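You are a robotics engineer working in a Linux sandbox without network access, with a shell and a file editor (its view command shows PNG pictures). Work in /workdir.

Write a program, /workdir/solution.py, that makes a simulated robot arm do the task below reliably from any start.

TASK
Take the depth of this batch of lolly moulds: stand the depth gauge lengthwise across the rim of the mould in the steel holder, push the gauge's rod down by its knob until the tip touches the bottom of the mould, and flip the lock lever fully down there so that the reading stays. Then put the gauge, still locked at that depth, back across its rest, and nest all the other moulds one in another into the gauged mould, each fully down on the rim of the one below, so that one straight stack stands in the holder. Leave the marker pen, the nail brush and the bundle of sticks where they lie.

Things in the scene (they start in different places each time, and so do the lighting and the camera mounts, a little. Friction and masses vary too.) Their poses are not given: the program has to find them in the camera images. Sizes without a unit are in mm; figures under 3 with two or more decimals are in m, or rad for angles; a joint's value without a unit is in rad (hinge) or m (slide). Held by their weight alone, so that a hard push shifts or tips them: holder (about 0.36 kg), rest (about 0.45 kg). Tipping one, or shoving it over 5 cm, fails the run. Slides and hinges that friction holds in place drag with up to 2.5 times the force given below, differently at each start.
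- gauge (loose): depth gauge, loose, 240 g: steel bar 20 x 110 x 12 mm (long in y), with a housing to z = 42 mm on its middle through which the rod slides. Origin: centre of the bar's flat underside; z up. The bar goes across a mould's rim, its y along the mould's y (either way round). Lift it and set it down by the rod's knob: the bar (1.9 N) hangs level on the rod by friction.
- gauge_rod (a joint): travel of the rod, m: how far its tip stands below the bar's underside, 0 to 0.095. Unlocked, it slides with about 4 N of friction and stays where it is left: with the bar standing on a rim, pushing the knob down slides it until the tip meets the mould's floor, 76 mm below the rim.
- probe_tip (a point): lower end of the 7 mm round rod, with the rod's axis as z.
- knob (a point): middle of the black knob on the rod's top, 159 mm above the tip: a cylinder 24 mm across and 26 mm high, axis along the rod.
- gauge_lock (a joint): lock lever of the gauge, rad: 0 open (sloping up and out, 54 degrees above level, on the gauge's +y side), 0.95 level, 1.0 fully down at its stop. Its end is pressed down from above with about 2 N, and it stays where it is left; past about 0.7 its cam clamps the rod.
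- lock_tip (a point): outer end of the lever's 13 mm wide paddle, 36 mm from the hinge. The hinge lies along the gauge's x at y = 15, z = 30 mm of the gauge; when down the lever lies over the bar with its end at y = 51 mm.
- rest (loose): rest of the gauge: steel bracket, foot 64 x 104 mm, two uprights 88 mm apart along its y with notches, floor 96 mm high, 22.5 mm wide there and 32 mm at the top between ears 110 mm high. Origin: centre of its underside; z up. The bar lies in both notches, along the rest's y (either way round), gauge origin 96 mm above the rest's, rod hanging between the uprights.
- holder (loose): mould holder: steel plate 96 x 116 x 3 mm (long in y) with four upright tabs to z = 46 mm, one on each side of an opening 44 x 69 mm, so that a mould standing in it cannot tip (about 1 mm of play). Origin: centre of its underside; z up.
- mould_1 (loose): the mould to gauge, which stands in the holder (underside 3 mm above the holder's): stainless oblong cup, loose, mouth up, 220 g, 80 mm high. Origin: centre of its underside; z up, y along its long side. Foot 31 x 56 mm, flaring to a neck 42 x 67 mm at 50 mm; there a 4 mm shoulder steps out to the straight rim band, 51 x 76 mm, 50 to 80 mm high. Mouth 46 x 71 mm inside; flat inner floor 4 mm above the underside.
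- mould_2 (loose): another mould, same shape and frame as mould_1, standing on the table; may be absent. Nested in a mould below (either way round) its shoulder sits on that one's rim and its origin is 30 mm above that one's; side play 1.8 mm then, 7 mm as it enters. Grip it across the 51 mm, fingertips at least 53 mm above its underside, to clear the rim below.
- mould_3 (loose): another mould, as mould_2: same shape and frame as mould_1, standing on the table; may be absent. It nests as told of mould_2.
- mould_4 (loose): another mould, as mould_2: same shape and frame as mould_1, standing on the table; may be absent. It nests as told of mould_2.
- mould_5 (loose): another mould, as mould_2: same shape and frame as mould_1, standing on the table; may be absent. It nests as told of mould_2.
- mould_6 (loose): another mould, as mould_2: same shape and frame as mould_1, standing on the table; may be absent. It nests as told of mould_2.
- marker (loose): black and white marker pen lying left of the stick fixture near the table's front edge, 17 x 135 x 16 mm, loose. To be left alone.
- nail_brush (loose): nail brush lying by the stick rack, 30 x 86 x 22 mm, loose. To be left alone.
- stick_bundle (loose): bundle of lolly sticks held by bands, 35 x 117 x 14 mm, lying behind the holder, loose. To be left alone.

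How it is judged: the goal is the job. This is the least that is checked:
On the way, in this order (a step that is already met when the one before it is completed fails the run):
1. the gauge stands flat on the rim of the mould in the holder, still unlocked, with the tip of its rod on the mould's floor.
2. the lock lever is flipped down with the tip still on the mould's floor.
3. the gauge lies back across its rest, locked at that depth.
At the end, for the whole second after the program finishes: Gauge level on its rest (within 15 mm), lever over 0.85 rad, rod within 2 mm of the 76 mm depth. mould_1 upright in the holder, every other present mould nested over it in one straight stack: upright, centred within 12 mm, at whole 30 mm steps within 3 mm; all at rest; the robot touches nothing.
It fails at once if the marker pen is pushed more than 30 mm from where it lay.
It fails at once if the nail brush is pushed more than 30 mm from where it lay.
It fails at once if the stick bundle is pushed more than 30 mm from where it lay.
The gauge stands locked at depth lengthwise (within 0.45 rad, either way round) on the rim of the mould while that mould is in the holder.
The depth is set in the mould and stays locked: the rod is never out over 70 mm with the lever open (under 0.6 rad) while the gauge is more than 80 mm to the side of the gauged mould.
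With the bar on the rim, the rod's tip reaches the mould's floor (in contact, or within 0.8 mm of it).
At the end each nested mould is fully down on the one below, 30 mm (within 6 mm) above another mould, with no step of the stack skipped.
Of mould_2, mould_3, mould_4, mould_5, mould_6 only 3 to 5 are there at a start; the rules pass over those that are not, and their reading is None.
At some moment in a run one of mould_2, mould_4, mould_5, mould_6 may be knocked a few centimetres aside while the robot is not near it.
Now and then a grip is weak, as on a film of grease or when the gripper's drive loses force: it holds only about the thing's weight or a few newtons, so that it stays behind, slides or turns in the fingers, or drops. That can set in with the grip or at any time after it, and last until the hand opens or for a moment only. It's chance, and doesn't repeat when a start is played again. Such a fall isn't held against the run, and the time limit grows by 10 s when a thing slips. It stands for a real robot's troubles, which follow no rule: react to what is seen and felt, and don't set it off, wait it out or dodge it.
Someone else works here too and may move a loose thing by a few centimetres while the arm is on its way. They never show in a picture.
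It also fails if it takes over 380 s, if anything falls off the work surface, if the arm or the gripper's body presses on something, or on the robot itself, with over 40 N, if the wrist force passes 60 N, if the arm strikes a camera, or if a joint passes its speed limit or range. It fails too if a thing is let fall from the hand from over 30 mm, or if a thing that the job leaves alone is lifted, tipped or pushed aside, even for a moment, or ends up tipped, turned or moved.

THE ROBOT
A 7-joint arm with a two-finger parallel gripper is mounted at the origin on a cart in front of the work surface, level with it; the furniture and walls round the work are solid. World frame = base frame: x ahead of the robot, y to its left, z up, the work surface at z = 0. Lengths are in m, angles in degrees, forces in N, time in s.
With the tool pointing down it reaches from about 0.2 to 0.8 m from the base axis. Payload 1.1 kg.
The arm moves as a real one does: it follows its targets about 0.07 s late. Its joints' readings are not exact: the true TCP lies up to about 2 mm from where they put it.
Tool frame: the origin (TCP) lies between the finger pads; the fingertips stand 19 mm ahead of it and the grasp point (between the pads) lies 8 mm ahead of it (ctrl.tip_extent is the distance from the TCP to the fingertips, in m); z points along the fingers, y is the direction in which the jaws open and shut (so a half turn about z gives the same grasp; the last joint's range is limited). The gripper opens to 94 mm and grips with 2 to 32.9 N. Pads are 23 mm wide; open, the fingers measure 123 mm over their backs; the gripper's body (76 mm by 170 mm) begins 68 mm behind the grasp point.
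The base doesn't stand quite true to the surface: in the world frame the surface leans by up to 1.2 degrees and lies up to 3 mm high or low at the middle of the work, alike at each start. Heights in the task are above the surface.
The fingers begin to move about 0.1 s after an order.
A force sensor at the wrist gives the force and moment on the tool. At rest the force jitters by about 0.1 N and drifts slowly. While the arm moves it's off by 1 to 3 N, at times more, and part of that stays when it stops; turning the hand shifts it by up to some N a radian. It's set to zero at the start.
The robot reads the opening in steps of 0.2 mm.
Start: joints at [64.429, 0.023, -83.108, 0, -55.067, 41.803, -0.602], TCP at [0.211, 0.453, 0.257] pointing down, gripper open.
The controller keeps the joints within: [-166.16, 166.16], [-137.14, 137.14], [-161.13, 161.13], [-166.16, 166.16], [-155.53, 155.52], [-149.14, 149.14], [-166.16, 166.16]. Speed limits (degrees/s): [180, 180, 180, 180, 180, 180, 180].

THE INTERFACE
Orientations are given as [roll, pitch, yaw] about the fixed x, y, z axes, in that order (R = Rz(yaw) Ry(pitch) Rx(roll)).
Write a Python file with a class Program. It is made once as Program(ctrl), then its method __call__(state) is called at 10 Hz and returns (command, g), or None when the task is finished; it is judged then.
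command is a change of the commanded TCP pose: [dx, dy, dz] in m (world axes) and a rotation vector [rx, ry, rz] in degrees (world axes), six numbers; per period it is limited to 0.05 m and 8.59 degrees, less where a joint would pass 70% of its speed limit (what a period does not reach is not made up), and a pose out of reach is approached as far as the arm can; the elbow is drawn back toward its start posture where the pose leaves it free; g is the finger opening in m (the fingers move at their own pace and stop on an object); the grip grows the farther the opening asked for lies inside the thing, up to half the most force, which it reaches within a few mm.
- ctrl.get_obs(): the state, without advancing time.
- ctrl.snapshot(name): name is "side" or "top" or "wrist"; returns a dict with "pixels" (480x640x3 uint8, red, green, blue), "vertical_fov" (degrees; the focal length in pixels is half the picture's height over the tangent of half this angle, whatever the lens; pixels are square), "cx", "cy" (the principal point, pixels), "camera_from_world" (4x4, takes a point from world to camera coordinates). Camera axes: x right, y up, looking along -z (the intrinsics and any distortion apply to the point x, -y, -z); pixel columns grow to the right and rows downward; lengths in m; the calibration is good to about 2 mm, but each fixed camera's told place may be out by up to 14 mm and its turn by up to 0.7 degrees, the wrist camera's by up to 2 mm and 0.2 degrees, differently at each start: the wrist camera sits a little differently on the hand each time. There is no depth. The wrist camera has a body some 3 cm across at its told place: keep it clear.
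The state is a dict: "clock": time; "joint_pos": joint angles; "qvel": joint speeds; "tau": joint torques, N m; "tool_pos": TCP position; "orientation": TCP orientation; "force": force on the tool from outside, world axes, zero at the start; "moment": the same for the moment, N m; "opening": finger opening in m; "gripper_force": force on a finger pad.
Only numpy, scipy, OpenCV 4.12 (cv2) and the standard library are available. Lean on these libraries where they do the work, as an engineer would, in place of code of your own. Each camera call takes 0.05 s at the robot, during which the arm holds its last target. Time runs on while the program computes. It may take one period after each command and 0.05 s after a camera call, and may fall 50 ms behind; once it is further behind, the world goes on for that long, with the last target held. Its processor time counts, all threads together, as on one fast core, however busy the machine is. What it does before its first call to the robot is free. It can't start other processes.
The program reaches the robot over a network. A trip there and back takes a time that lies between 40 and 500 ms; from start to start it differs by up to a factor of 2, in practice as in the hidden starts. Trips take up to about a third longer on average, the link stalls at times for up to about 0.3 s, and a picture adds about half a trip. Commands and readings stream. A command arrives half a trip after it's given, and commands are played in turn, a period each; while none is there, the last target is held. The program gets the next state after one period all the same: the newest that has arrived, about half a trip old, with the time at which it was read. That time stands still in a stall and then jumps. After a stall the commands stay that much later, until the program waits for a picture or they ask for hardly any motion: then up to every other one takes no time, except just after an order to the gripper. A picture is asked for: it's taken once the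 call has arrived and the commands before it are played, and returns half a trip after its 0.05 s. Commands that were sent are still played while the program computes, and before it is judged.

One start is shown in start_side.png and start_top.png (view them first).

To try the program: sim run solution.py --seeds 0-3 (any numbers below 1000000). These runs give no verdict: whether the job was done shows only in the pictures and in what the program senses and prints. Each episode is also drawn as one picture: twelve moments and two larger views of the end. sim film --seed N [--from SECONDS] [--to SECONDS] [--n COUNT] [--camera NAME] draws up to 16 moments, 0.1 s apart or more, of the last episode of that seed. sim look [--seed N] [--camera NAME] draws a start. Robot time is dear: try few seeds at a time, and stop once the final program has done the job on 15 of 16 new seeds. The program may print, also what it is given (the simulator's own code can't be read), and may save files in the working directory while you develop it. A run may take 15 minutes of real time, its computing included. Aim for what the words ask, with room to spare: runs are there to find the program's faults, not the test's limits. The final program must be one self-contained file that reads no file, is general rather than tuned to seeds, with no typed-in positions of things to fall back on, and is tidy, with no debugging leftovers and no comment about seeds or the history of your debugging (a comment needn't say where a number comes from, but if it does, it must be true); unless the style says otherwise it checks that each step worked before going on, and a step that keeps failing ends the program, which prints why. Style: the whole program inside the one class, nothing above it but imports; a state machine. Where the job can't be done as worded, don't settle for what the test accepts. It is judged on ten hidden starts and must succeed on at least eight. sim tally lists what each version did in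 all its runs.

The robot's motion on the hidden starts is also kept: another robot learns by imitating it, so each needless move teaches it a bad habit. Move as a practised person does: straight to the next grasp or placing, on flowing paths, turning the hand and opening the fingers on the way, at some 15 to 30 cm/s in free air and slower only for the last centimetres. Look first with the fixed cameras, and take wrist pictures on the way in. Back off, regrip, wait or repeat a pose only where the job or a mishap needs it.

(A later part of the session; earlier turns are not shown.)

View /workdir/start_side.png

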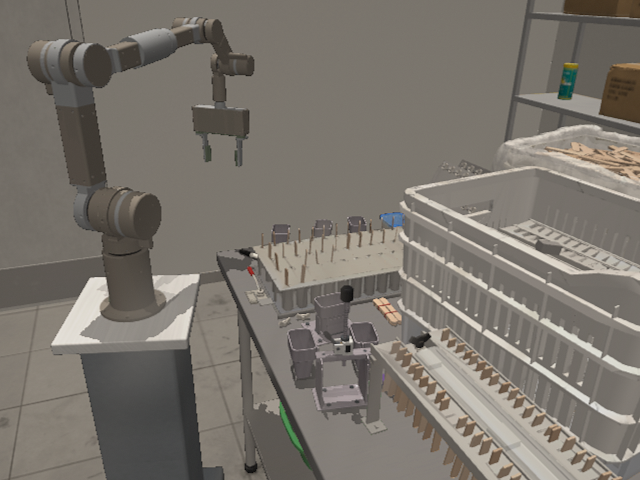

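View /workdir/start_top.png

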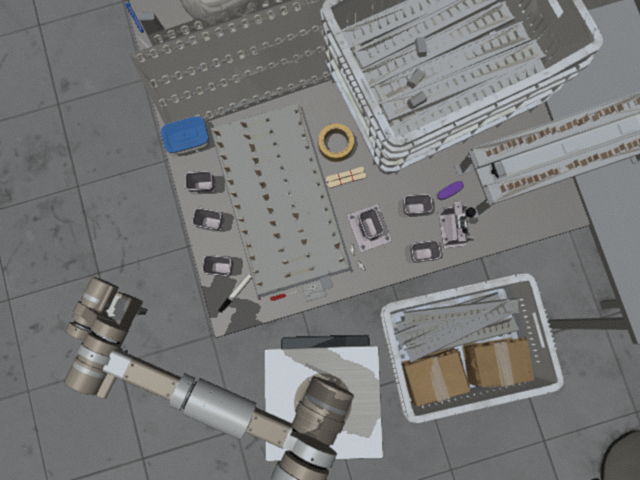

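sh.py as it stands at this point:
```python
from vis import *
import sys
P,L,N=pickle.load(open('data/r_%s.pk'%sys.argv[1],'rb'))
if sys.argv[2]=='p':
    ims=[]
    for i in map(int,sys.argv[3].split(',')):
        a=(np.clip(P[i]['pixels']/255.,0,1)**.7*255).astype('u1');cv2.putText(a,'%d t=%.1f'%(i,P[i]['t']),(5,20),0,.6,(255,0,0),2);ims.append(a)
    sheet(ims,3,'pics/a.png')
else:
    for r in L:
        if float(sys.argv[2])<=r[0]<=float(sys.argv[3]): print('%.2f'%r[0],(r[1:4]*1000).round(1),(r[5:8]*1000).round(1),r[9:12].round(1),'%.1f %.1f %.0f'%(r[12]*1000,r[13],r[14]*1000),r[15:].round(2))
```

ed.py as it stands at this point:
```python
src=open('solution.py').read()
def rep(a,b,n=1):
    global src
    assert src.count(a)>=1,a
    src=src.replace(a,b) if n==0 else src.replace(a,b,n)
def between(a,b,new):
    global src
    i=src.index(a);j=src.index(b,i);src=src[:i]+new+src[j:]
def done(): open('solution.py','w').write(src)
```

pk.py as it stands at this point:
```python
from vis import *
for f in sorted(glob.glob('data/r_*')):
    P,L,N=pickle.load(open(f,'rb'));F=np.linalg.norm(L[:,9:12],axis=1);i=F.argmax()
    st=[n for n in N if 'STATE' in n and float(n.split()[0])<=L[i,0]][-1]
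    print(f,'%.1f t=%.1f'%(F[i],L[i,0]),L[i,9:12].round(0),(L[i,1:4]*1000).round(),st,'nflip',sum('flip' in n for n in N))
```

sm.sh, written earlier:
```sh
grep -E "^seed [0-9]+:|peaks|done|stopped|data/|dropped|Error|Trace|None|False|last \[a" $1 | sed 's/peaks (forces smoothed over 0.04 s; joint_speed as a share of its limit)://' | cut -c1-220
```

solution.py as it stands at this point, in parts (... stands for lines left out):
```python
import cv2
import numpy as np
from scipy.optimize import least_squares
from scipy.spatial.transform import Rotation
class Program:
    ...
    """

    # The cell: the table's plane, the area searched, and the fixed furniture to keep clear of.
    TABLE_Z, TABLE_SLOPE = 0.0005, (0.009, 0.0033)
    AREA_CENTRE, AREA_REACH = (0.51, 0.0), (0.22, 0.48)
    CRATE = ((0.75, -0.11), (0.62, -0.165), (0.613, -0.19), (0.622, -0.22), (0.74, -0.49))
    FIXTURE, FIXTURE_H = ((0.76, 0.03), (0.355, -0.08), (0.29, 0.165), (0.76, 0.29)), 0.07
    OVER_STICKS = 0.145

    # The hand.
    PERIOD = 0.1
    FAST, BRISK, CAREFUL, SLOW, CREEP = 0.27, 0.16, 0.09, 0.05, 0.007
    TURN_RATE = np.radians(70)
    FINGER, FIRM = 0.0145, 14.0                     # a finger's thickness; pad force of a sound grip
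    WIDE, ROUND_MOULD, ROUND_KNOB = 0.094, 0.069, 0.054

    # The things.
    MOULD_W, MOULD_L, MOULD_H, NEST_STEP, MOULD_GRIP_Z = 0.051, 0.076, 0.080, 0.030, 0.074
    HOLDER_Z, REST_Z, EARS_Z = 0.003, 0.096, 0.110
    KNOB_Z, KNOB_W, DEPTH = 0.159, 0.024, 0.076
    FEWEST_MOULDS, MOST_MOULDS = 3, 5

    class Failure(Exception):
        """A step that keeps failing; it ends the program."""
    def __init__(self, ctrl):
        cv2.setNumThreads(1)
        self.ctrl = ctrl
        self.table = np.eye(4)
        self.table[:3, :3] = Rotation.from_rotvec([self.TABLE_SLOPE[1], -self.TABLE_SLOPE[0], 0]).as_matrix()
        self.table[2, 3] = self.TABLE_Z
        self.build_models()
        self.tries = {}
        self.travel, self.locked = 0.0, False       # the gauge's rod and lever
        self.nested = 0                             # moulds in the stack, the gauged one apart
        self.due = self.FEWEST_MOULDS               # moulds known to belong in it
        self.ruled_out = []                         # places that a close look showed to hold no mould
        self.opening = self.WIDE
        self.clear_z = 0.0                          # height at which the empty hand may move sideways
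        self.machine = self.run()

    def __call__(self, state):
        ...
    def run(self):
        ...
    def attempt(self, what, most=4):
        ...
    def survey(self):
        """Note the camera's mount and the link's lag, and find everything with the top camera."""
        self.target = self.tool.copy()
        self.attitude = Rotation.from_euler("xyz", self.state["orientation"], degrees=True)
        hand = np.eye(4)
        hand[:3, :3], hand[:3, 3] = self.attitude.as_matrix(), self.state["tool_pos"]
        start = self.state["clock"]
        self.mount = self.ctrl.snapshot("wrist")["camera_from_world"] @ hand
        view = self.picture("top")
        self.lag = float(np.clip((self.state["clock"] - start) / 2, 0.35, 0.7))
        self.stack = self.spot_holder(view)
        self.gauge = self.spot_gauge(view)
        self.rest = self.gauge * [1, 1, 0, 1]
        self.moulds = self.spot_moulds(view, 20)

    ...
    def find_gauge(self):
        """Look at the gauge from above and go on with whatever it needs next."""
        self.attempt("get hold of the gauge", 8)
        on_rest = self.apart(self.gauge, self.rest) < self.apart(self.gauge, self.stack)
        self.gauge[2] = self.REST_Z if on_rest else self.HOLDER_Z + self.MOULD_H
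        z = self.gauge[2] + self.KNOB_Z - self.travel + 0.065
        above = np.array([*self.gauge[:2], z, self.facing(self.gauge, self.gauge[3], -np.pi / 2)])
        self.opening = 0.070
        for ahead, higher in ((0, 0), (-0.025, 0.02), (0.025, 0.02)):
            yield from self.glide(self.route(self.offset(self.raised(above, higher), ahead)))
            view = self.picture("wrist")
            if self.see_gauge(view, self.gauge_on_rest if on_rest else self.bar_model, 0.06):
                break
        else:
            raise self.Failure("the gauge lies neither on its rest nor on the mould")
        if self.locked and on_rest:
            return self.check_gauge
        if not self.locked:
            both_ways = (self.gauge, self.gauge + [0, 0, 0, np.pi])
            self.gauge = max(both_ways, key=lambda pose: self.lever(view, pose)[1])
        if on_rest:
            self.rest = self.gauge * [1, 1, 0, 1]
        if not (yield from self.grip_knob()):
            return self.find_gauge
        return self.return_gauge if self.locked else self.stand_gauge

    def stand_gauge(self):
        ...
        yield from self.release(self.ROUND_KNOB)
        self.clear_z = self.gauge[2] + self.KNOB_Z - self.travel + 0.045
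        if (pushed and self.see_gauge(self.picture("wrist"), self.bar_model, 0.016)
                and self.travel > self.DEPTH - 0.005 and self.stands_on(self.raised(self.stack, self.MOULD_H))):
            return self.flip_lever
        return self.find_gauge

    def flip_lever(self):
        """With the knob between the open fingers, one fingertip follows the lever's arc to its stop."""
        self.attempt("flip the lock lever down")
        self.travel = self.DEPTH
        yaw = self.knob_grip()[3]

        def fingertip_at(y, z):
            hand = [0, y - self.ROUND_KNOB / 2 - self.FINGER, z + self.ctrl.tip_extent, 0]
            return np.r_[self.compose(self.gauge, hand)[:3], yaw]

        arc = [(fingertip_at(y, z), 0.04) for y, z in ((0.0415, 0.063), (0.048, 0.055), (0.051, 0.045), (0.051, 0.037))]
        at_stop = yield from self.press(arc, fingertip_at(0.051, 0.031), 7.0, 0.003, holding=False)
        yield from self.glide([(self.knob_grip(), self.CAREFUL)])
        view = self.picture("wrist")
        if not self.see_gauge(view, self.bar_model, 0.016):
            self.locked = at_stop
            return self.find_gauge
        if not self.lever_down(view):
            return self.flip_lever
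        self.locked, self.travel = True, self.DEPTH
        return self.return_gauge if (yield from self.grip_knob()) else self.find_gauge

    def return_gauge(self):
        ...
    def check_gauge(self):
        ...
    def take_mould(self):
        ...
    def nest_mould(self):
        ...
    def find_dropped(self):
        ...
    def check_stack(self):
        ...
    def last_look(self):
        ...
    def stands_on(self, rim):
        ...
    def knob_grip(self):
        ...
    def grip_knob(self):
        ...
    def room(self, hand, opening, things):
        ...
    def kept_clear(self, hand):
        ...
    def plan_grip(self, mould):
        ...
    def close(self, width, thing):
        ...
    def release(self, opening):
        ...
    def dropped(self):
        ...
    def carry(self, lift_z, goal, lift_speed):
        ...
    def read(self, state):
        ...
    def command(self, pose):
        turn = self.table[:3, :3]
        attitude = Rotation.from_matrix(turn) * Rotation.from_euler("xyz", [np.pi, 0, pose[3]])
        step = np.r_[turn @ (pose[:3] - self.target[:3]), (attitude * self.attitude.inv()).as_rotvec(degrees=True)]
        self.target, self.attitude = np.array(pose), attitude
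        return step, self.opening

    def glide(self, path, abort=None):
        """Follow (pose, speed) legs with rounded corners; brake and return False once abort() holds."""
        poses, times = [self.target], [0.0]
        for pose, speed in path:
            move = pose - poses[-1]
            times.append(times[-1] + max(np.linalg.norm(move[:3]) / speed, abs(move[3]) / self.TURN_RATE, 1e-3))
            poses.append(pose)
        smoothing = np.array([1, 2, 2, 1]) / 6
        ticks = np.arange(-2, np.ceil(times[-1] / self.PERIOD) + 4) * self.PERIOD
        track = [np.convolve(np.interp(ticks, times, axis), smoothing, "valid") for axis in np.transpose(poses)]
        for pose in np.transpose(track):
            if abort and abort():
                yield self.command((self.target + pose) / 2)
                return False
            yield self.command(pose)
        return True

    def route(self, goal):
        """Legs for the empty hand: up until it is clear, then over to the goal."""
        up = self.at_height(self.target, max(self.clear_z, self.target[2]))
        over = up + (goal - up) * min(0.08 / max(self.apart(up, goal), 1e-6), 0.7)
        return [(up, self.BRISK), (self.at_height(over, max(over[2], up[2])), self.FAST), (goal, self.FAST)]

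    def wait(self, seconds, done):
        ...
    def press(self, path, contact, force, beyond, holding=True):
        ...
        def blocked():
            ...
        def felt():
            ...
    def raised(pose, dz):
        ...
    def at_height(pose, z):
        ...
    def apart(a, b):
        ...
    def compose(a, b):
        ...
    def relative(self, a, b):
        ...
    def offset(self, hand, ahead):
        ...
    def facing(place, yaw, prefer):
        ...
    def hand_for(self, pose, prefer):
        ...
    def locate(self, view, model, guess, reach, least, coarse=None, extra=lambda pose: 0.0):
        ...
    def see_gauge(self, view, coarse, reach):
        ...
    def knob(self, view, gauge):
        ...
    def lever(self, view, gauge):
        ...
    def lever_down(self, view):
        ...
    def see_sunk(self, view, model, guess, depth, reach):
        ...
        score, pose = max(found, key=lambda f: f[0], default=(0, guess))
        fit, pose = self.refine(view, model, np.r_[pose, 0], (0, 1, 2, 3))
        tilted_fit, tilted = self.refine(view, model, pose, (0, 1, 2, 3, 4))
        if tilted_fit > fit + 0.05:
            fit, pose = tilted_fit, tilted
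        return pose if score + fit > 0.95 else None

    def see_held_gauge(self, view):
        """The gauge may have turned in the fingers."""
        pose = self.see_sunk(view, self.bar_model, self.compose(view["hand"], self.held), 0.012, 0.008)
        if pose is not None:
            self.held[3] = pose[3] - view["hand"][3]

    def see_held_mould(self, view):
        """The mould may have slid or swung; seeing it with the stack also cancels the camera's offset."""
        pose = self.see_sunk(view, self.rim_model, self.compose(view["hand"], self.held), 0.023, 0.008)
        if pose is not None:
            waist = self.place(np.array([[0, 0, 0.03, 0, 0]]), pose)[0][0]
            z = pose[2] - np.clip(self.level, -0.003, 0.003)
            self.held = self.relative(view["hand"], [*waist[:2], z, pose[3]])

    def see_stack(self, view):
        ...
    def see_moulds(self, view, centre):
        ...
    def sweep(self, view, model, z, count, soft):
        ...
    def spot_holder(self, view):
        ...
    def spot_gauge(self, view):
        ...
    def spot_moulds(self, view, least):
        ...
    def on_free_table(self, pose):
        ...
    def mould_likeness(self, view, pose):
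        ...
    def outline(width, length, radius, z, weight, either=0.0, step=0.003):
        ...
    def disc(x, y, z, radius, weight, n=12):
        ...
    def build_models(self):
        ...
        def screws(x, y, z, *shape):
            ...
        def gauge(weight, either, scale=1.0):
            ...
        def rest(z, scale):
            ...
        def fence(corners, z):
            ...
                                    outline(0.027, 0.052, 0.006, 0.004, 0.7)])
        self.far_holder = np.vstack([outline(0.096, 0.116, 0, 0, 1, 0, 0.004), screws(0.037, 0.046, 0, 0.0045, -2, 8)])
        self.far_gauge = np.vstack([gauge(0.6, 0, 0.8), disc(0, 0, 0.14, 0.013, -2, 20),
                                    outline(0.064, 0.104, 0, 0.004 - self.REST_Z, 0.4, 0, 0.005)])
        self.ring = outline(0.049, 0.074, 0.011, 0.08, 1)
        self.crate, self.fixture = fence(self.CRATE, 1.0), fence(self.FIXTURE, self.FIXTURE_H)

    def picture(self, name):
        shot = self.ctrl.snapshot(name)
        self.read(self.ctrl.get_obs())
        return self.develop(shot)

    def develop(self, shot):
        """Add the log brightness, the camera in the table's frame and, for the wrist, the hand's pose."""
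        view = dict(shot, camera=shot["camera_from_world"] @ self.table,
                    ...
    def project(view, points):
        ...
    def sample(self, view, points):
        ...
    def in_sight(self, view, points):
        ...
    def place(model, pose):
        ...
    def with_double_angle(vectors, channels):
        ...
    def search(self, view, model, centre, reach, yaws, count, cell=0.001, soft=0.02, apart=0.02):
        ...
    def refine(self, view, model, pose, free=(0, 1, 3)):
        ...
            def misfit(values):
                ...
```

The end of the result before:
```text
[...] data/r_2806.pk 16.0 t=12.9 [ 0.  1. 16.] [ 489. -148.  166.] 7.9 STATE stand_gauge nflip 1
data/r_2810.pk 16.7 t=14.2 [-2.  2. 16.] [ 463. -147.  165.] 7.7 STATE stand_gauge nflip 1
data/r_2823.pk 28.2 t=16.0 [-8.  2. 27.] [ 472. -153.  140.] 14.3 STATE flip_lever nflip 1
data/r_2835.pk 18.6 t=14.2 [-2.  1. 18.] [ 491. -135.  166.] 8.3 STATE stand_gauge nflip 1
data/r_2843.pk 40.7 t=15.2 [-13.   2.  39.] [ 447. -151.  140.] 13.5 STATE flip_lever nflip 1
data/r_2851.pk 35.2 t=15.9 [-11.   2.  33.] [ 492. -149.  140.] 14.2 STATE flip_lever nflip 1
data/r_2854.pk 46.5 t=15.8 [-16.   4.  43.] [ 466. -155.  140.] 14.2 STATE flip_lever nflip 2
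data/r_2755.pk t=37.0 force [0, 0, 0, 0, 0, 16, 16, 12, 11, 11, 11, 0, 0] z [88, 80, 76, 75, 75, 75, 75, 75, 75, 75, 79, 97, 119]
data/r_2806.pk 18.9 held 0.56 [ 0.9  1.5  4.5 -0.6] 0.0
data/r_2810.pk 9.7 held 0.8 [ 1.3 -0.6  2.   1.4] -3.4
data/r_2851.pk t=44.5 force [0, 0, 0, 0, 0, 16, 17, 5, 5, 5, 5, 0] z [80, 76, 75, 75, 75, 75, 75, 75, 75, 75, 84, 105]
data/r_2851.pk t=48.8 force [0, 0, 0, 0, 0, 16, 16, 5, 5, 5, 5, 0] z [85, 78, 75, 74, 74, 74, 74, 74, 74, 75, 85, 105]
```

```bash
cd /workdir; python3 sh.py 2854 14.2 17.5;python3 sh.py 2756 14.3 16.8; python3 sh.py 2854 p 3,4,5; sed -n '/^seed 30/,$p' o.txt | head -30 | cut -c1-120
```

View /workdir/pics/a.png

```text
14.32 [ 473.8 -157.2  167.5] [ 472.5 -157.4  164.5] [-0.4 -0.  -0.1] 54.1 0.0 54 [-0.01  0.01  0.  ]
14.43 [ 473.8 -157.2  167.4] [ 471.  -157.4  161.8] [-0.5 -0.   0. ] 54.1 0.0 54 [-0.    0.01 -0.01]
14.53 [ 473.8 -157.2  167.4] [ 469.  -157.3  158.5] [-0.4 -0.  -0.2] 54.1 0.0 54 [-0.01  0.    0.01]
14.62 [ 473.6 -157.2  167.3] [ 467.1 -157.2  155.1] [-0.2 -0.   0.4] 54.1 0.0 54 [-0.01 -0.    0.01]
14.72 [ 472.6 -156.8  165.3] [ 465.8 -157.1  151.4] [-0.2  0.6 -0. ] 54.1 0.0 54 [-0.01 -0.01  0.01]
14.82 [ 471.1 -156.3  161.8] [ 465.  -157.1  147.5] [0.2 0.7 2.7] 54.1 1.7 54 [-0.02  0.1   0.02]
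14.93 [ 467.9 -155.4  157.7] [ 464.5 -157.1  143.6] [-4.3 -0.6  7.5] 54.1 3.8 54 [-0.02  1.06  0.02]
15.03 [ 465.5 -154.7  153.1] [ 464.4 -157.1  140.1] [-4.2  0.2  6.4] 54.1 3.7 54 [-0.05  1.02  0.02]
15.12 [ 463.9 -154.2  149.3] [ 464.4 -157.1  137. ] [-3.6  0.4  4.6] 54.1 2.1 54 [-0.06  0.77  0.01]
15.22 [ 463.5 -154.   145.4] [ 464.4 -157.1  134.4] [-2.9 -0.2  2.8] 54.1 1.7 54 [-0.02  0.64  0.01]
15.32 [ 463.9 -154.2  142.2] [ 464.4 -157.1  132.2] [-3.4 -0.   2.1] 54.1 1.4 54 [-0.03  0.59 -0.01]
15.43 [ 464.6 -154.5  141.5] [ 464.4 -157.1  130.7] [-6.6  0.6 13.6] 54.1 7.1 54 [0.12 0.9  0.02]
15.53 [ 465.1 -154.6  141.1] [ 464.4 -157.1  130.4] [-9.6  1.7 22.9] 53.9 11.2 54 [0.32 1.2  0.05]
15.62 [ 465.4 -154.8  140.8] [ 464.7 -157.1  131.9] [-12.5   2.8  31.8] 53.9 15.7 54 [0.5  1.54 0.07]
15.72 [ 465.7 -154.9  140.6] [ 465.7 -157.1  136.3] [-14.9   3.9  39.1] 53.9 19.4 54 [0.67 1.84 0.12]
15.82 [ 465.9 -154.9  140.5] [ 467.4 -157.2  143.6] [-16.5   4.4  43.3] 53.9 21.4 54 [0.79 2.04 0.13]
15.93 [ 465.9 -154.9  140.5] [ 469.4 -157.3  152.3] [-16.4   4.2  43. ] 53.9 21.4 54 [0.8  2.07 0.14]
16.02 [ 466.  -155.   140.5] [ 471.3 -157.4  160.7] [-15.    3.9  40.5] 53.9 20.4 54 [0.72 1.82 0.11]
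16.12 [ 466.  -154.9  140.6] [ 472.8 -157.5  167.3] [-13.    3.5  30.6] 53.9 16.2 54 [0.63 1.6  0.1 ]
16.23 [ 466.7 -155.2  141.7] [ 473.6 -157.5  170.9] [-0.2  0.1 -0.6] 53.9 0.0 54 [0.03 0.02 0.  ]
16.32 [ 468.6 -155.8  148.3] [ 473.9 -157.5  172. ] [-1.4  0.5 -0.8] 54.1 0.0 54 [-0.01  0.02  0.  ]
16.43 [ 474.1 -157.5  172.9] [ 474.  -157.5  171.3] [-1.3  0.3  1. ] 54.1 0.0 54 [-0.02  0.01  0.01]
17.02 [ 473.9 -157.5  172.6] [ 474.1 -157.5  169.4] [-0.1  0.1 -0.3] 54.1 0.0 54 [-0.    0.01  0.01]
17.12 [ 473.9 -157.5  172.6] [ 473.8 -157.4  166.3] [-0.1  0.2 -0.1] 54.1 0.0 54 [-0.01  0.01  0.01]
17.23 [ 473.8 -157.4  172.6] [ 472.6 -157.3  162.8] [-0.2  0.2 -0.1] 54.1 0.0 54 [-0.01  0.    0.01]
17.32 [ 473.8 -157.4  172.5] [ 470.6 -157.2  159.5] [-0.3  0.4  0.2] 54.1 0.0 54 [-0.    0.01  0.01]
17.43 [ 473.7 -157.4  171.7] [ 468.6 -157.   156.2] [-0.4  0.7 -0.2] 54.1 0.0 54 [-0.    0.02  0.02]
14.43 [ 485.9 -158.9  166.7] [ 485.  -159.1  164.1] [-0.2 -0.4  0.1] 54.1 0.0 54 [-0.02  0.01 -0.01]
14.53 [ 485.8 -158.9  166.6] [ 483.8 -159.   161.6] [-0.2 -0.3  0.1] 54.1 0.0 54 [-0.02  0.   -0.01]
14.62 [ 485.8 -158.9  166.6] [ 481.9 -158.9  158.5] [-0.  -0.4  0.1] 54.1 0.0 54 [-0.01 -0.   -0.02]
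14.73 [ 485.5 -158.8  166.1] [ 480.  -158.9  155. ] [-0.5 -0.2  0. ] 54.1 0.0 54 [-0.03  0.01 -0.03]
14.82 [ 484.7 -158.5  164.3] [ 478.7 -158.9  151.3] [ 0.  -0.2  0.3] 54.1 0.0 54 [-0.04 -0.01 -0.02]
14.93 [ 483.2 -158.   160.8] [ 477.9 -159.   147.4] [-1.4 -0.   2.8] 54.1 1.6 54 [-0.02  0.24 -0.01]
15.03 [ 480.1 -158.   156.5] [ 477.5 -159.   143.6] [-3.6  0.7  4.5] 54.1 2.7 54 [-0.03  0.81 -0.01]
15.12 [ 477.6 -157.2  151.7] [ 477.4 -159.   140. ] [-4.5 -0.3  4.5] 54.1 2.5 54 [-0.05  0.99 -0.01]
15.22 [ 477.  -157.   148.6] [ 477.4 -159.   137. ] [-2.9 -0.5  3.2] 54.1 1.9 54 [-0.03  0.77 -0.  ]
15.32 [ 477.6 -157.2  145.9] [ 477.4 -159.   134.3] [-1.7 -0.   2.2] 54.1 2.1 54 [-0.03  0.54 -0.01]
15.43 [ 479.2 -157.7  143.2] [ 477.4 -159.   132.1] [ 0.  -1.6  0.7] 54.1 0.0 54 [-0.04 -0.03 -0.02]
15.53 [ 478.9 -158.4  141. ] [ 477.4 -159.   130.7] [-0.4  0.   1.3] 54.1 0.6 54 [ 0.07  0.02 -0.03]
15.62 [ 478.5 -158.9  139.5] [ 477.4 -159.   130.1] [-0.5  0.3  1.7] 54.1 0.6 54 [ 0.11  0.07 -0.03]
15.72 [ 478.1 -159.2  137.7] [ 477.4 -159.   130. ] [-0.6  0.2  1.3] 54.1 0.6 54 [ 0.11  0.14 -0.04]
15.82 [ 477.9 -159.2  135.4] [ 477.4 -159.   130. ] [-0.8  0.1  0.9] 54.1 0.7 54 [ 0.09  0.21 -0.04]
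15.93 [ 477.6 -159.   133. ] [ 477.4 -159.   130. ] [-1.   0.1  1.6] 54.1 0.7 54 [ 0.03  0.2  -0.03]
16.02 [ 477.5 -159.   132.4] [ 477.7 -159.   131.5] [-1.9 -0.   9.2] 54.1 4.6 54 [ 0.07  0.67 -0.03]
16.12 [ 477.5 -159.1  132.4] [ 478.7 -158.9  135.9] [-2.1  0.1  8.3] 54.1 4.1 54 [ 0.08  0.64 -0.03]
16.23 [ 477.5 -159.   132.4] [ 480.3 -158.9  143.2] [-1.8 -0.1  8.9] 54.1 4.5 54 [ 0.08  0.65 -0.02]
16.32 [ 477.5 -159.   132.4] [ 482.3 -158.9  151.9] [-2.1 -0.   8.2] 54.1 4.0 54 [ 0.08  0.63 -0.03]
16.43 [ 477.5 -159.   132.4] [ 484.2 -158.9  160.4] [-1.6 -0.   8.4] 54.1 4.2 54 [ 0.06  0.58 -0.03]
16.52 [ 477.3 -158.9  133.7] [ 485.7 -158.9  167.1] [-0.5  0.1 -0.3] 54.1 0.0 54 [-0.01  0.02 -0.02]
16.62 [ 479.3 -159.6  141. ] [ 486.6 -158.9  170.9] [-0.1  0.6 -0.3] 54.1 0.0 54 [-0.02  0.01 -0.01]
16.73 [ 481.8 -160.4  151. ] [ 486.9 -158.9  172. ] [-0.8  0.4  1.2] 54.1 0.0 54 [-0.02 -0.01 -0.02]
seed 30: ran (79.27 s, 6.17 s of it while the program computed)
  peaks (forces smoothed over 0.04 s; joint_speed as a share of its limit): {'wrist_N': 46.29, 'joint_speed': 0.44}
  printed:
    0.7 survey 0.3625 [ 0.46   -0.164   0.003   1.5708] [ 0.426  -0.39    0.096   1.8326] [ 0.514 -0.286  0.49   0.294  
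    0.7 STATE find_gauge
    6.4 locate [0.53, 0.3, 0.27] [0.86] [ 0.4395 -0.3868  0.096   1.7884] [ 13.5   3.2   0.  -44.2]
    6.4 gauge [0.022  0.8705] [-0.025   1.6376]
    8.3 close True 0.023166 16.4
    8.3 STATE stand_gauge
    10.1 locate [0.78, 0.3, 0.28] [0.84] [ 0.4729 -0.1577  0.003   1.527 ] [ 12.9   6.3   0.  -43.8]
    10.1 level -2.3
    10.1 held 0.82 [ 0.5 -1.  -0.4  2.3] -1.1
    13.5 press True [ 1.7 -0.2 -0.4] -6.0 [-2.6  0.6 13.4]
    14.2 locate [0.83, 0.49, 0.39] [0.77] [ 0.4739 -0.1575  0.083   1.5254] [ 1.   0.2  0.  -1.6]
    14.2 gauge [0.0754 0.9599] [0.075  1.1772]
    14.2 STATE flip_lever
    15.6 press True [1.  2.3 7.8] -2.6 [-12.5   2.8  31.8]
    16.9 locate [0.65, 0.45, 0.4] [0.74] [ 0.4748 -0.1574  0.083   1.5127] [  0.9   0.1   0.  -12.7]
    16.9 gauge [0.0749 0.942 ] [0.85   1.0412]
    16.9 STATE flip_lever
    18.9 press True [ 0.4  0.4 -0.6] -3.0 [-1.8 -0.5  9.2]
    20.2 locate [0.62, 0.43, 0.38] [0.72] [ 0.475  -0.1578  0.083   1.5268] [ 0.2 -0.4  0.  14.1]
    20.2 gauge [0.0762 0.961 ] [1.05   1.0061]
    20.9 close True 0.023166 16.4
    20.9 STATE return_gauge
    23.2 locate [0.82, 0.38, 0.35] [0.83] [ 0.4423 -0.3871  0.      1.7934] [ 2.8 -0.3  0.   5. ]
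    23.2 held 0.7 [-0.3  0.9 -0.6 -7.1] 0.0
    25.1 press True [ 0.7  0.1 -0.3] -3.0 [-0.4  0.7  4. ]
    25.3 STATE check_gauge
    26.4 locate [0.56, 0.34, 0.32] [0.71] [ 0.4411 -0.3864  0.096   1.7904] [-1.2  0.7  0.  -3. ]
```

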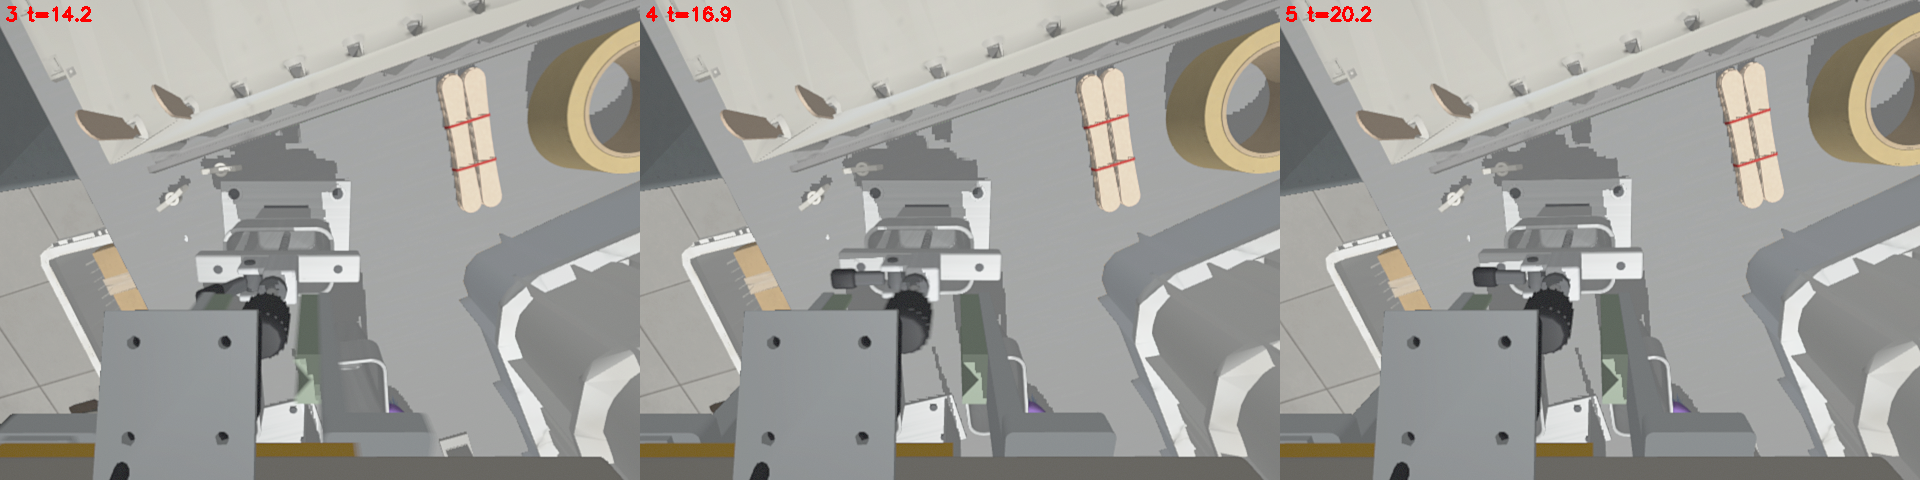

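```bash
cd /workdir; python3 - <<'E'
from ed import *
between("    def flip_lever(","        view = self.picture",'''    def flip_lever(self):
        """Down astride the knob, the fingers spreading so that one tip follows the lever's arc to its stop."""
        self.attempt("flip the lock lever down")
        self.travel = self.DEPTH
        grip = self.knob_grip()
        bar = self.at_height(grip, self.gauge[2] + self.ctrl.tip_extent)
        arc = [(self.raised(bar, z), 0.035, 2 * (y - self.FINGER))
               for y, z in ((0.0395, 0.061), (0.046, 0.054), (0.050, 0.045), (0.050, 0.037))]
        stop = self.raised(bar, 0.031)
        at_stop = (yield from self.press(arc, stop, 7.0, 0.003, holding=False)) and self.tool[2] < stop[2] + 0.003
        yield from self.glide([(self.raised(stop, 0.01), self.CAREFUL), (grip, self.CAREFUL, self.ROUND_KNOB)])
''')
rep("        if not self.lever_down(view):\n            return self.flip_lever","        if not (at_stop and self.lever_down(view)):\n            return self.flip_lever")
rep("0.069, 0.054","0.069, 0.050")
between("    def glide(","    def route(",'''    def glide(self, path, abort=None):
        """Follow (pose, speed[, opening]) legs with rounded corners; brake and return False once abort() holds."""
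        knots, times = [np.r_[self.target, self.opening]], [0.0]
        for pose, speed, *opening in path:
            move = pose - knots[-1][:4]
            times.append(times[-1] + max(np.linalg.norm(move[:3]) / speed, abs(move[3]) / self.TURN_RATE, 1e-3))
            knots.append(np.r_[pose, opening or knots[-1][4]])
        smoothing = np.array([1, 2, 2, 1]) / 6
        ticks = np.arange(-2, np.ceil(times[-1] / self.PERIOD) + 4) * self.PERIOD
        track = [np.convolve(np.interp(ticks, times, axis), smoothing, "valid") for axis in np.transpose(knots)]
        for knot in np.transpose(track):
            if abort and abort():
                yield self.command((self.target + knot[:4]) / 2)
                return False
            self.opening = float(knot[4])
            yield self.command(knot[:4])
        return True

''')
done()
E
grep -n -B3 -A3 "plan 0.005 0.012" o.txt | cut -c1-170; mv data/r_* data/old; sim run dev.py --seeds 19,21,30,9 > o.txt; bash sm.sh o.txt; grep -A3 "STATE flip" o.txt | cut -c1-140; python3 pk.py
```

```text
408-    30.9 press True [0.3 0.6 0. ] -2.5 [-1.2  2.2  5.7]
409-    31.1 STATE take_mould
410-    33.6 moulds [0.6, 0.37, 0.36, 0.35, 0.33] [0.87, 0.32, 0.39, 0.34] [ 0.3829 -0.3432  0.      2.9215] 2
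411:    33.6 plan 0.005 0.012 (0.051, np.float64(0.06899999999999999))
412-    35.4 close True 0.051281999999999994 16.3
413-    35.4 STATE nest_mould
414-    38.0 locate [0.55, 0.46, 0.39] [0.91] [ 0.4942 -0.15    0.033   1.4135] [-0.  -1.1  0.   3.4]
seed 19: ran (65.72 s, 6.23 s of it while the program computed)
   {'wrist_N': 15.58, 'joint_speed': 0.51}; upsets: ['mould_6 knocked at 11.9 s']
    done: gauge locked on its rest, 4 moulds nested
    /workdir/data/r_3068.pk
seed 21: ran (69.11 s, 6.26 s of it while the program computed)
   {'wrist_N': 13.8, 'joint_speed': 0.5}; upsets: ['mould_2 knocked at 45.0 s']
    done: gauge locked on its rest, 4 moulds nested
    /workdir/data/r_3069.pk
seed 30: ran (77.04 s, 6.36 s of it while the program computed)
   {'wrist_N': 13.51, 'joint_speed': 0.44}
    done: gauge locked on its rest, 5 moulds nested
    /workdir/data/r_3072.pk
seed 9: ran (70.69 s, 6.07 s of it while the program computed)
   {'wrist_N': 15.4, 'joint_speed': 0.45}; upsets: ['mould_2 was moved 22 mm at 15.9 s', 'mould_6 knocked at 37.9 s']
    done: gauge locked on its rest, 4 moulds nested
    /workdir/data/r_3077.pk
    14.0 STATE flip_lever
    16.6 press True [ 0.9 -0.1 -0.9] -5.8 [-0.9  0.   7.4]
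    17.8 locate [0.53, 0.44, 0.3] [0.7] [ 0.5057 -0.1483  0.083   1.7219] [ 1.1  0.2  0.  -8.2]
    17.8 gauge [0.0756 0.8008] [1.     0.6237]
--
    14.8 STATE flip_lever
    16.6 press True [ 1.   0.2 -0.7] -3.0 [-0.4 -0.8  7.1]
    17.9 locate [0.69, 0.47, 0.39] [0.68] [ 0.5011 -0.1336  0.083   1.8428] [ 2.2  0.6  0.  19.8]
    17.9 gauge [0.075  0.8805] [1.     0.8282]
--
    14.4 STATE flip_lever
    16.6 press True [ 0.7  0.4 -0.8] -3.0 [-0.6 -0.5  7.2]
    17.8 locate [0.66, 0.48, 0.39] [0.66] [ 0.4762 -0.1579  0.083   1.5265] [ 2.2 -0.4  0.   0.8]
    17.8 gauge [0.0752 0.9542] [1.025  0.9881]
--
    14.9 STATE flip_lever
    16.9 press True [ 1.4 -0.1 -0.6] -3.0 [-0.7 -0.7  7.1]
    18.2 locate [0.58, 0.43, 0.37] [0.64, 0.46, 0.34] [ 0.4834 -0.1571  0.083   1.8884] [ 4.9  1.4  0.  14.8]
    18.2 gauge [0.0753 0.7187] [1.025  0.6632]
data/r_3068.pk 15.6 t=17.0 [-2. -0. 15.] [ 505. -149.  132.] 14.0 STATE flip_lever nflip 1
data/r_3069.pk 14.0 t=14.3 [-2.  1. 14.] [ 499. -135.  168.] 8.4 STATE stand_gauge nflip 1
data/r_3072.pk 13.5 t=14.0 [-3.  1. 13.] [ 474. -157.  168.] 8.5 STATE stand_gauge nflip 1
data/r_3077.pk 15.1 t=14.4 [-3.  1. 15.] [ 478. -159.  168.] 8.6 STATE stand_gauge nflip 1
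```

```bash
cd /workdir; python3 -c "
import pickle,glob
for f in sorted(glob.glob('data/r_*')+glob.glob('data/old/r_2[78]*')):
    N=pickle.load(open(f,'rb'))[2];st='';o=[]
    for n in N:
        if 'STATE' in n: st=n
        if 'gauge' in st and (' held ' in n or ' level' in n): o.append(n.split(None,2)[2])
    print(o)
"
```

```text
['-0.0', '0.78 [ 1.2 -0.5  1.6  1.1] -1.8', '0.72 [-0.2  1.1  0.8 11.1] -1.6']
['0.6', '0.86 [ 0.1 -0.9 -0.1 -2.6] 0.0', '0.8 [-0.3 -0.2  0.   1.3] 0.0']
['-1.3', '0.78 [-0.4 -1.5 -0.9  0.1] 0.0', '0.64 [-0.4  0.6 -0.8 -9.6] 0.0']
['0.2', '0.82 [-0.2 -1.  -0.9 -2.5] 0.0', '0.7 [-0.1  0.4 -0.5 -2.5] 0.0']
['0.6', '0.75 [ 1.9 -0.4  2.3 -6.7] -1.7', '0.57 [0.5 0.1 1.  9.5] 0.0']
['-2.1', '0.78 [  0.2  -0.4  -0.4 -12.3] 0.0', '0.56 [ 0.9  1.5  4.5 -0.6] 0.0']
['-1.6', '0.8 [ 1.3 -0.6  2.   1.4] -3.4', '0.65 [ 0.1  1.2  0.5 -3.4] 0.0']
['0.2', '0.81 [  1.1  -0.3  -0.3 -15.7] 0.0', '0.73 [ -0.4   1.3   0.3 -10.6] 0.0']
['-0.3', '0.8 [-0.2 -0.9 -1.9 -4.3] 0.0', '0.66 [-0.8 -0.2 -0.6  9.1] -0.4']
['-1.0', '0.74 [-0.4 -0.5 -0.9 -7. ] 0.0', '0.67 [-0.7  0.9 -0.3  6.6] -1.4']
['0.7', '0.79 [ 1.1 -0.3  1.5 -0.6] 0.0', '0.68 [ 0.6  0.3  2.  -1.9] -1.0']
['-2.3', '0.82 [ 0.5 -1.  -0.4  2.3] -1.1', '0.7 [-0.3  0.9 -0.6 -7.1] 0.0']
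['-0.1', '0.74 [ 1.3 -0.6  2.1  3.3] -2.2', '0.65 [-0.4  1.4  1.  14.1] -1.6']
['0.3', '0.84 [-0.2 -0.9 -1.1 -0. ] 0.0', '0.69 [-0.7  0.6 -0.6  4.2] 0.0']
['-2.4', '0.84 [ 0.4 -1.  -0.5  2.5] -1.1', '0.72 [-0.9  0.5 -1.5 -4.5] 0.0']
['-0.6', '0.82 [ 0.3 -0.9  0.1 -2.2] 0.0', '0.74 [-0.3 -0.1 -0.1  7.1] -0.4']
```

```bash
cd /workdir; python3 - <<'E'
from ed import *
between("    def see_held_gauge(","    def see_held_mould(",'''    def see_held_gauge(self, view):
        """The gauge may have turned in the fingers or slid down; its height is only roughly seen."""
        pose = self.see_sunk(view, self.bar_model, self.compose(view["hand"], self.held), 0.02, 0.008)
        if pose is not None:
            _, _, z, self.held[3] = self.relative(view["hand"], pose[:4])
            if z < self.held[2] - 0.003:
                self.held[2] = z

''')
rep("stop, 7.0, 0.003,","stop, 6.5, 0.0035,")
rep("self.nested = 0                             # moulds in the stack, the gauged one apart","self.nested = 0                             # moulds in the stack, not counting the gauged one")
rep('''    def picture(self, name):
        shot''','''    def picture(self, name):
        """Take a picture and catch up with the robot's state."""
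        shot''')
rep("    # The things.\n","    # The things' sizes.\n")
rep("    OVER_STICKS = 0.145\n","    OVER_STICKS = 0.145                             # a carried mould's underside, over the stick fixture\n")
done()
E
awk 'length>120{print FILENAME":"FNR": "length}' solution.py; sed -n 1,330p solution.py
```

```text
solution.py:368: 121
solution.py:507: 122
import cv2
import numpy as np
from scipy.optimize import least_squares
from scipy.spatial.transform import Rotation


class Program:
    """Gauge the mould in the holder, put the gauge back on its rest, nest the other moulds.

    A state machine: each state is a generator method that yields one command a period and returns
    the next state. Poses are [x, y, z, yaw] in the table's frame, the hand pointing down on it.
    The top camera says roughly where things are; edge models fitted to wrist pictures, taken on
    the way in, say exactly. Lengths are in m, angles in rad, forces in N.
    """

    # The cell: the table's plane, the area searched, and the fixed furniture to keep clear of.
    TABLE_Z, TABLE_SLOPE = 0.0005, (0.009, 0.0033)
    AREA_CENTRE, AREA_REACH = (0.51, 0.0), (0.22, 0.48)
    CRATE = ((0.75, -0.11), (0.62, -0.165), (0.613, -0.19), (0.622, -0.22), (0.74, -0.49))
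    FIXTURE, FIXTURE_H = ((0.76, 0.03), (0.355, -0.08), (0.29, 0.165), (0.76, 0.29)), 0.07
    OVER_STICKS = 0.145                             # a carried mould's underside, over the stick fixture

    # The hand.
    PERIOD = 0.1
    FAST, BRISK, CAREFUL, SLOW, CREEP = 0.27, 0.16, 0.09, 0.05, 0.007
    TURN_RATE = np.radians(70)
    FINGER, FIRM = 0.0145, 14.0                     # a finger's thickness; pad force of a sound grip
    WIDE, ROUND_MOULD, ROUND_KNOB = 0.094, 0.069, 0.050

    # The things' sizes.
    MOULD_W, MOULD_L, MOULD_H, NEST_STEP, MOULD_GRIP_Z = 0.051, 0.076, 0.080, 0.030, 0.074
    HOLDER_Z, REST_Z, EARS_Z = 0.003, 0.096, 0.110
    KNOB_Z, KNOB_W, DEPTH = 0.159, 0.024, 0.076
    FEWEST_MOULDS, MOST_MOULDS = 3, 5

    class Failure(Exception):
        """A step that keeps failing; it ends the program."""

    def __init__(self, ctrl):
        cv2.setNumThreads(1)
        self.ctrl = ctrl
        self.table = np.eye(4)
        self.table[:3, :3] = Rotation.from_rotvec([self.TABLE_SLOPE[1], -self.TABLE_SLOPE[0], 0]).as_matrix()
        self.table[2, 3] = self.TABLE_Z
        self.build_models()
        self.tries = {}
        self.travel, self.locked = 0.0, False       # the gauge's rod and lever
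        self.nested = 0                             # moulds in the stack, not counting the gauged one
        self.due = self.FEWEST_MOULDS               # moulds known to belong in it
        self.ruled_out = []                         # places that a close look showed to hold no mould
        self.opening = self.WIDE
        self.clear_z = 0.0                          # height at which the empty hand may move sideways
        self.machine = self.run()

    def __call__(self, state):
        self.read(state)
        return next(self.machine, None)

    def run(self):
        try:
            self.survey()
            step = self.find_gauge
            while step:
                step = yield from step()
            print("done: gauge locked on its rest, %d moulds nested" % self.nested)
        except self.Failure as why:
            print("stopped:", why)

    def attempt(self, what, most=4):
        """Count a try at a step."""
        self.tries[what] = self.tries.get(what, 0) + 1
        if self.tries[what] > most:
            raise self.Failure("could not " + what)

    def survey(self):
        """Note the camera's mount and the link's lag, and find everything with the top camera."""
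        self.target = self.tool.copy()
        self.attitude = Rotation.from_euler("xyz", self.state["orientation"], degrees=True)
        hand = np.eye(4)
        hand[:3, :3], hand[:3, 3] = self.attitude.as_matrix(), self.state["tool_pos"]
        start = self.state["clock"]
        self.mount = self.ctrl.snapshot("wrist")["camera_from_world"] @ hand
        view = self.picture("top")
        self.lag = float(np.clip((self.state["clock"] - start) / 2, 0.35, 0.7))
        self.stack = self.spot_holder(view)
        self.gauge = self.spot_gauge(view)
        self.rest = self.gauge * [1, 1, 0, 1]
        self.moulds = self.spot_moulds(view, 20)

    # ------------------------------------------------------------------ states: the gauge

    def find_gauge(self):
        """Look at the gauge from above and go on with whatever it needs next."""
        self.attempt("get hold of the gauge", 8)
        on_rest = self.apart(self.gauge, self.rest) < self.apart(self.gauge, self.stack)
        self.gauge[2] = self.REST_Z if on_rest else self.HOLDER_Z + self.MOULD_H
        z = self.gauge[2] + self.KNOB_Z - self.travel + 0.065
        above = np.array([*self.gauge[:2], z, self.facing(self.gauge, self.gauge[3], -np.pi / 2)])
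        self.opening = 0.070
        for ahead, higher in ((0, 0), (-0.025, 0.02), (0.025, 0.02)):
            yield from self.glide(self.route(self.offset(self.raised(above, higher), ahead)))
            view = self.picture("wrist")
            if self.see_gauge(view, self.gauge_on_rest if on_rest else self.bar_model, 0.06):
                break
        else:
            raise self.Failure("the gauge lies neither on its rest nor on the mould")
        if self.locked and on_rest:
            return self.check_gauge
        if not self.locked:
            both_ways = (self.gauge, self.gauge + [0, 0, 0, np.pi])
            self.gauge = max(both_ways, key=lambda pose: self.lever(view, pose)[1])
        if on_rest:
            self.rest = self.gauge * [1, 1, 0, 1]
        if not (yield from self.grip_knob()):
            return self.find_gauge
        return self.return_gauge if self.locked else self.stand_gauge

    def stand_gauge(self):
        """Stand the gauge on the mould's rim and push the rod down until the floor is felt."""
        rim = self.raised(self.stack, self.MOULD_H)
        path = []
        if not self.stands_on(rim):
            bar_z = max(self.EARS_Z + 0.03, rim[2] + self.travel + 0.025)
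            above = self.hand_for([*rim[:2], bar_z, rim[3]], self.target[3])
            for ahead in (0.05, 0.085, 0.12):
                if not (yield from self.carry(above[2], self.offset(above, ahead), 0.10)):
                    return self.find_gauge
                view = self.picture("wrist")
                if self.see_stack(view):
                    break
            else:
                raise self.Failure("could not find the mould in the holder")
            self.see_held_gauge(view)
            stand = self.hand_for(self.raised(self.stack, self.MOULD_H), self.target[3])
            self.gauge = self.compose(stand, self.held)
            path = [(self.at_height(stand, above[2]), self.BRISK), (self.raised(stand, 0.01), self.CAREFUL)]
        bottom = self.raised(self.hand_for(self.gauge, self.target[3]), self.travel - self.DEPTH)
        pushed = yield from self.press(path + [(self.raised(bottom, 0.004), self.SLOW)], bottom, 11.0, 0.006)
        yield from self.release(self.ROUND_KNOB)
        self.clear_z = self.gauge[2] + self.KNOB_Z - self.travel + 0.045
        if (pushed and self.see_gauge(self.picture("wrist"), self.bar_model, 0.016)
                and self.travel > self.DEPTH - 0.005 and self.stands_on(self.raised(self.stack, self.MOULD_H))):
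            return self.flip_lever
        return self.find_gauge

    def flip_lever(self):
        """Down astride the knob, the fingers spreading so that one tip follows the lever's arc to its stop."""
        self.attempt("flip the lock lever down")
        self.travel = self.DEPTH
        grip = self.knob_grip()
        bar = self.at_height(grip, self.gauge[2] + self.ctrl.tip_extent)
        arc = [(self.raised(bar, z), 0.035, 2 * (y - self.FINGER))
               for y, z in ((0.0395, 0.061), (0.046, 0.054), (0.050, 0.045), (0.050, 0.037))]
        stop = self.raised(bar, 0.031)
        at_stop = (yield from self.press(arc, stop, 6.5, 0.0035, holding=False)) and self.tool[2] < stop[2] + 0.003
        yield from self.glide([(self.raised(stop, 0.01), self.CAREFUL), (grip, self.CAREFUL, self.ROUND_KNOB)])
        view = self.picture("wrist")
        if not self.see_gauge(view, self.bar_model, 0.016):
            self.locked = at_stop
            return self.find_gauge
        if not (at_stop and self.lever_down(view)):
            return self.flip_lever
        self.locked, self.travel = True, self.DEPTH
        return self.return_gauge if (yield from self.grip_knob()) else self.find_gauge

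    def return_gauge(self):
        """Lift the locked gauge until its rod clears the moulds and lay it in the rest's notches."""
        bar_z = self.HOLDER_Z + self.MOULD_H + self.DEPTH + 0.03
        above = self.hand_for([*self.rest[:2], bar_z, self.rest[3]], self.target[3])
        for ahead in (0, 0.03, 0.06):
            if not (yield from self.carry(above[2], self.offset(above, ahead), self.BRISK)):
                return self.find_gauge
            view = self.picture("wrist")
            rest = self.locate(view, self.rest_model, self.rest, 0.06, 1.1)
            if rest is not None:
                break
        else:
            raise self.Failure("could not find the gauge's rest")
        self.see_held_gauge(view)
        lay = self.hand_for(self.raised(rest, self.REST_Z), self.target[3])
        self.rest, self.gauge = rest, self.compose(lay, self.held)
        path = [(self.raised(lay, 0.07), self.BRISK), (self.raised(lay, 0.025), self.BRISK),
                (self.raised(lay, 0.003), self.SLOW)]
        yield from self.press(path, lay, 2.5, 0.003)
        yield from self.release(0.060)
        return self.check_gauge

    def check_gauge(self):
        """On the way up, see that the gauge lies in the notches, still locked at depth."""
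        self.attempt("leave the gauge across its rest, locked at depth")
        self.clear_z = self.knob_grip()[2] + 0.055
        yield from self.glide([(self.at_height(self.target, max(self.clear_z, self.target[2])), self.BRISK)])
        view = self.picture("wrist")
        kept = (self.see_gauge(view, self.gauge_on_rest, 0.03) and abs(self.travel - self.DEPTH) < 0.005
                and self.lever_down(view))
        self.travel = self.DEPTH
        if not kept:
            return self.find_gauge
        off = self.relative(self.rest, self.gauge)
        if abs(off[0]) > 0.004 or abs(off[1]) > 0.009 or abs(np.sin(off[3])) > 0.07:
            return self.return_gauge if (yield from self.grip_knob()) else self.find_gauge
        self.see_moulds(view, (self.rest + self.stack) / 2)
        return self.take_mould

    # ------------------------------------------------------------------ states: the moulds

    def take_mould(self):
        """Look at the loose mould nearest to the stack on the way in, and grip it."""
        if not self.moulds:
            return self.check_stack
        self.attempt("pick up mould %d" % (self.nested + 1), 8)
        guess = min(self.moulds, key=lambda m: self.apart(m, self.stack))
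        above = np.array([*guess[:2], 0.16, self.facing(guess, guess[3] + np.pi / 2, -np.pi / 2)])
        self.opening = max(self.opening, self.ROUND_MOULD)
        for higher in (0, 0.07):
            yield from self.glide(self.route(self.kept_clear(self.offset(self.raised(above, higher), 0.02))))
            self.clear_z = self.target[2]
            seen = sorted(self.see_moulds(self.picture("wrist"), guess), key=lambda m: self.apart(m, guess))
            if seen and self.apart(seen[0], guess) < 0.09:
                break
        else:
            self.moulds = [m for m in self.moulds if m is not guess]
            self.ruled_out.append(guess)
            return self.take_mould
        self.moulds = [m for m in self.moulds if m is not guess]
        for mould in seen:
            room, grip, width, self.opening = self.plan_grip(mould)
            if room > 0:
                break
        else:
            raise self.Failure("there is no room for the fingers round a mould")
        felt = self.state["force"][2]
        path = [(self.raised(grip, 0.055), self.BRISK), (self.raised(grip, 0.025), self.BRISK), (grip, self.CAREFUL)]
        if not (yield from self.glide(path, lambda: self.state["force"][2] > felt + 8)):
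            return self.take_mould
        if not (yield from self.close(width, mould)):
            return self.take_mould
        self.moulds = [m for m in self.moulds if m is not mould]
        return self.nest_mould

    def nest_mould(self):
        """Carry the mould beside the stack, see both in one picture, and lower it until it is seated."""
        top = self.raised(self.stack, self.NEST_STEP * self.nested)
        clear = self.OVER_STICKS if self.apart(self.target, top) > 0.2 else self.EARS_Z
        end_on = self.gripped == self.MOULD_L
        above = self.hand_for([*top[:2], max(top[2] + self.MOULD_H + 0.025, clear), top[3]],
                              -np.pi / 2 if end_on else -np.pi)
        beside = [0.045, 0] if end_on else [0, -0.075 if self.relative(above, self.target)[1] < 0 else 0.09]
        for further, higher in ((1, 0), (1.3, 0.03)):
            hover = self.kept_clear(self.compose(above, [*np.multiply(beside, further), higher, 0]))
            if not (yield from self.carry(clear - self.held[2], hover, 0.2)):
                return self.find_dropped
            view = self.picture("wrist")
            if self.see_stack(view):
                break
        else:
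            raise self.Failure("the stack is not as it should be")
        self.see_held_mould(view)
        seat = self.hand_for(self.raised(self.stack, self.NEST_STEP * (self.nested + 1)), self.target[3])
        entry_z = seat[2] + self.MOULD_H - self.NEST_STEP + 0.022
        path = [(self.at_height(seat, max(entry_z, self.target[2] - 0.02)), self.BRISK),
                (self.raised(seat, 0.02), self.CAREFUL), (self.raised(seat, 0.003), self.SLOW)]
        if self.target[2] < entry_z - 0.008:
            path.insert(0, (self.at_height(self.target, entry_z), self.BRISK))
        seated = yield from self.press(path, seat, 2.5, 0.0025)
        self.clear_z = seat[2] + 0.055
        if self.dropped():
            return self.find_dropped
        short = self.tool[2] - seat[2]
        if short > 0.025:
            self.attempt("get mould %d into the stack" % (self.nested + 1))
            yield from self.glide([(self.at_height(self.target, entry_z + 0.01), self.CAREFUL)])
            return self.nest_mould
        yield from self.release(self.gripped + 0.018)
        self.nested += 1
        return self.take_mould if seated and short < 0.003 else self.check_stack

    def find_dropped(self):
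        """The mould has left the fingers: it is in the stack, or it stands somewhere below."""
        spot = self.compose(self.lost_at, self.held) * [1, 1, 0, 1]
        top = self.raised(self.stack, self.NEST_STEP * (self.nested + 1))
        self.opening, self.clear_z = self.gripped + 0.018, max(self.clear_z, self.target[2])
        near_stack = self.apart(spot, top) < 0.05
        z = top[2] + 0.16 if near_stack else np.clip(self.target[2], 0.16, 0.26)
        yield from self.glide(self.route(self.kept_clear(self.offset([*spot[:2], z, self.target[3]], 0.02))))
        view = self.picture("wrist")
        if near_stack and self.locate(view, self.rim_model, top, 0.02, 1.15) is not None:
            self.nested += 1
            return self.check_stack
        self.due = max(self.due, self.nested + len(self.moulds) + 1)
        self.see_moulds(view, spot)
        return self.take_mould

    def check_stack(self):
        """See that the top mould is fully down; if it is not, take it again and seat it."""
        top = self.raised(self.stack, self.NEST_STEP * self.nested)
        above = np.array([*top[:2], top[2] + 0.16, self.facing(top, top[3] + np.pi / 2, -np.pi)])
        self.opening = max(self.opening, self.ROUND_MOULD)
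        yield from self.glide(self.route(self.offset(above, 0.02)))
        self.clear_z = self.target[2]
        view = self.picture("wrist")
        if self.see_stack(view) and self.level < 0.004:
            return self.take_mould if self.moulds or self.last_look() else None
        self.attempt("seat mould %d fully" % self.nested)
        mould = self.see_sunk(view, self.rim_model, self.raised(top, 0.05), 0.055, 0.015)
        if mould is None:
            raise self.Failure("the stack is not as it should be")
        grip = np.array([*mould[:2], mould[2] + self.MOULD_GRIP_Z, self.facing(mould, mould[3] + np.pi / 2, -np.pi)])
        yield from self.glide([(self.raised(grip, 0.04), self.BRISK), (grip, self.CAREFUL)])
        if not (yield from self.close(self.MOULD_W, mould[:4])):
            return self.check_stack
        self.nested -= 1
        yield from self.glide([(self.raised(grip, 0.08), self.CAREFUL)])
        return self.nest_mould

    def last_look(self):
        """Whether the top camera shows a mould that was missed or has come to stand elsewhere."""
        if self.nested < self.MOST_MOULDS:
            self.moulds = self.spot_moulds(self.picture("top"), 23)
        if not self.moulds and self.nested < self.due:
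            raise self.Failure("a mould is missing or does not stand upright; %d are nested" % self.nested)
        return bool(self.moulds)

    # ------------------------------------------------------------------ gripping

    def stands_on(self, rim):
        """Whether the gauge is lengthwise and central on this rim."""
        off = self.relative(rim, self.gauge)
        return bool(np.all(np.abs([*off[:3], np.sin(off[3])]) < [0.007, 0.009, 0.005, 0.2]))
```

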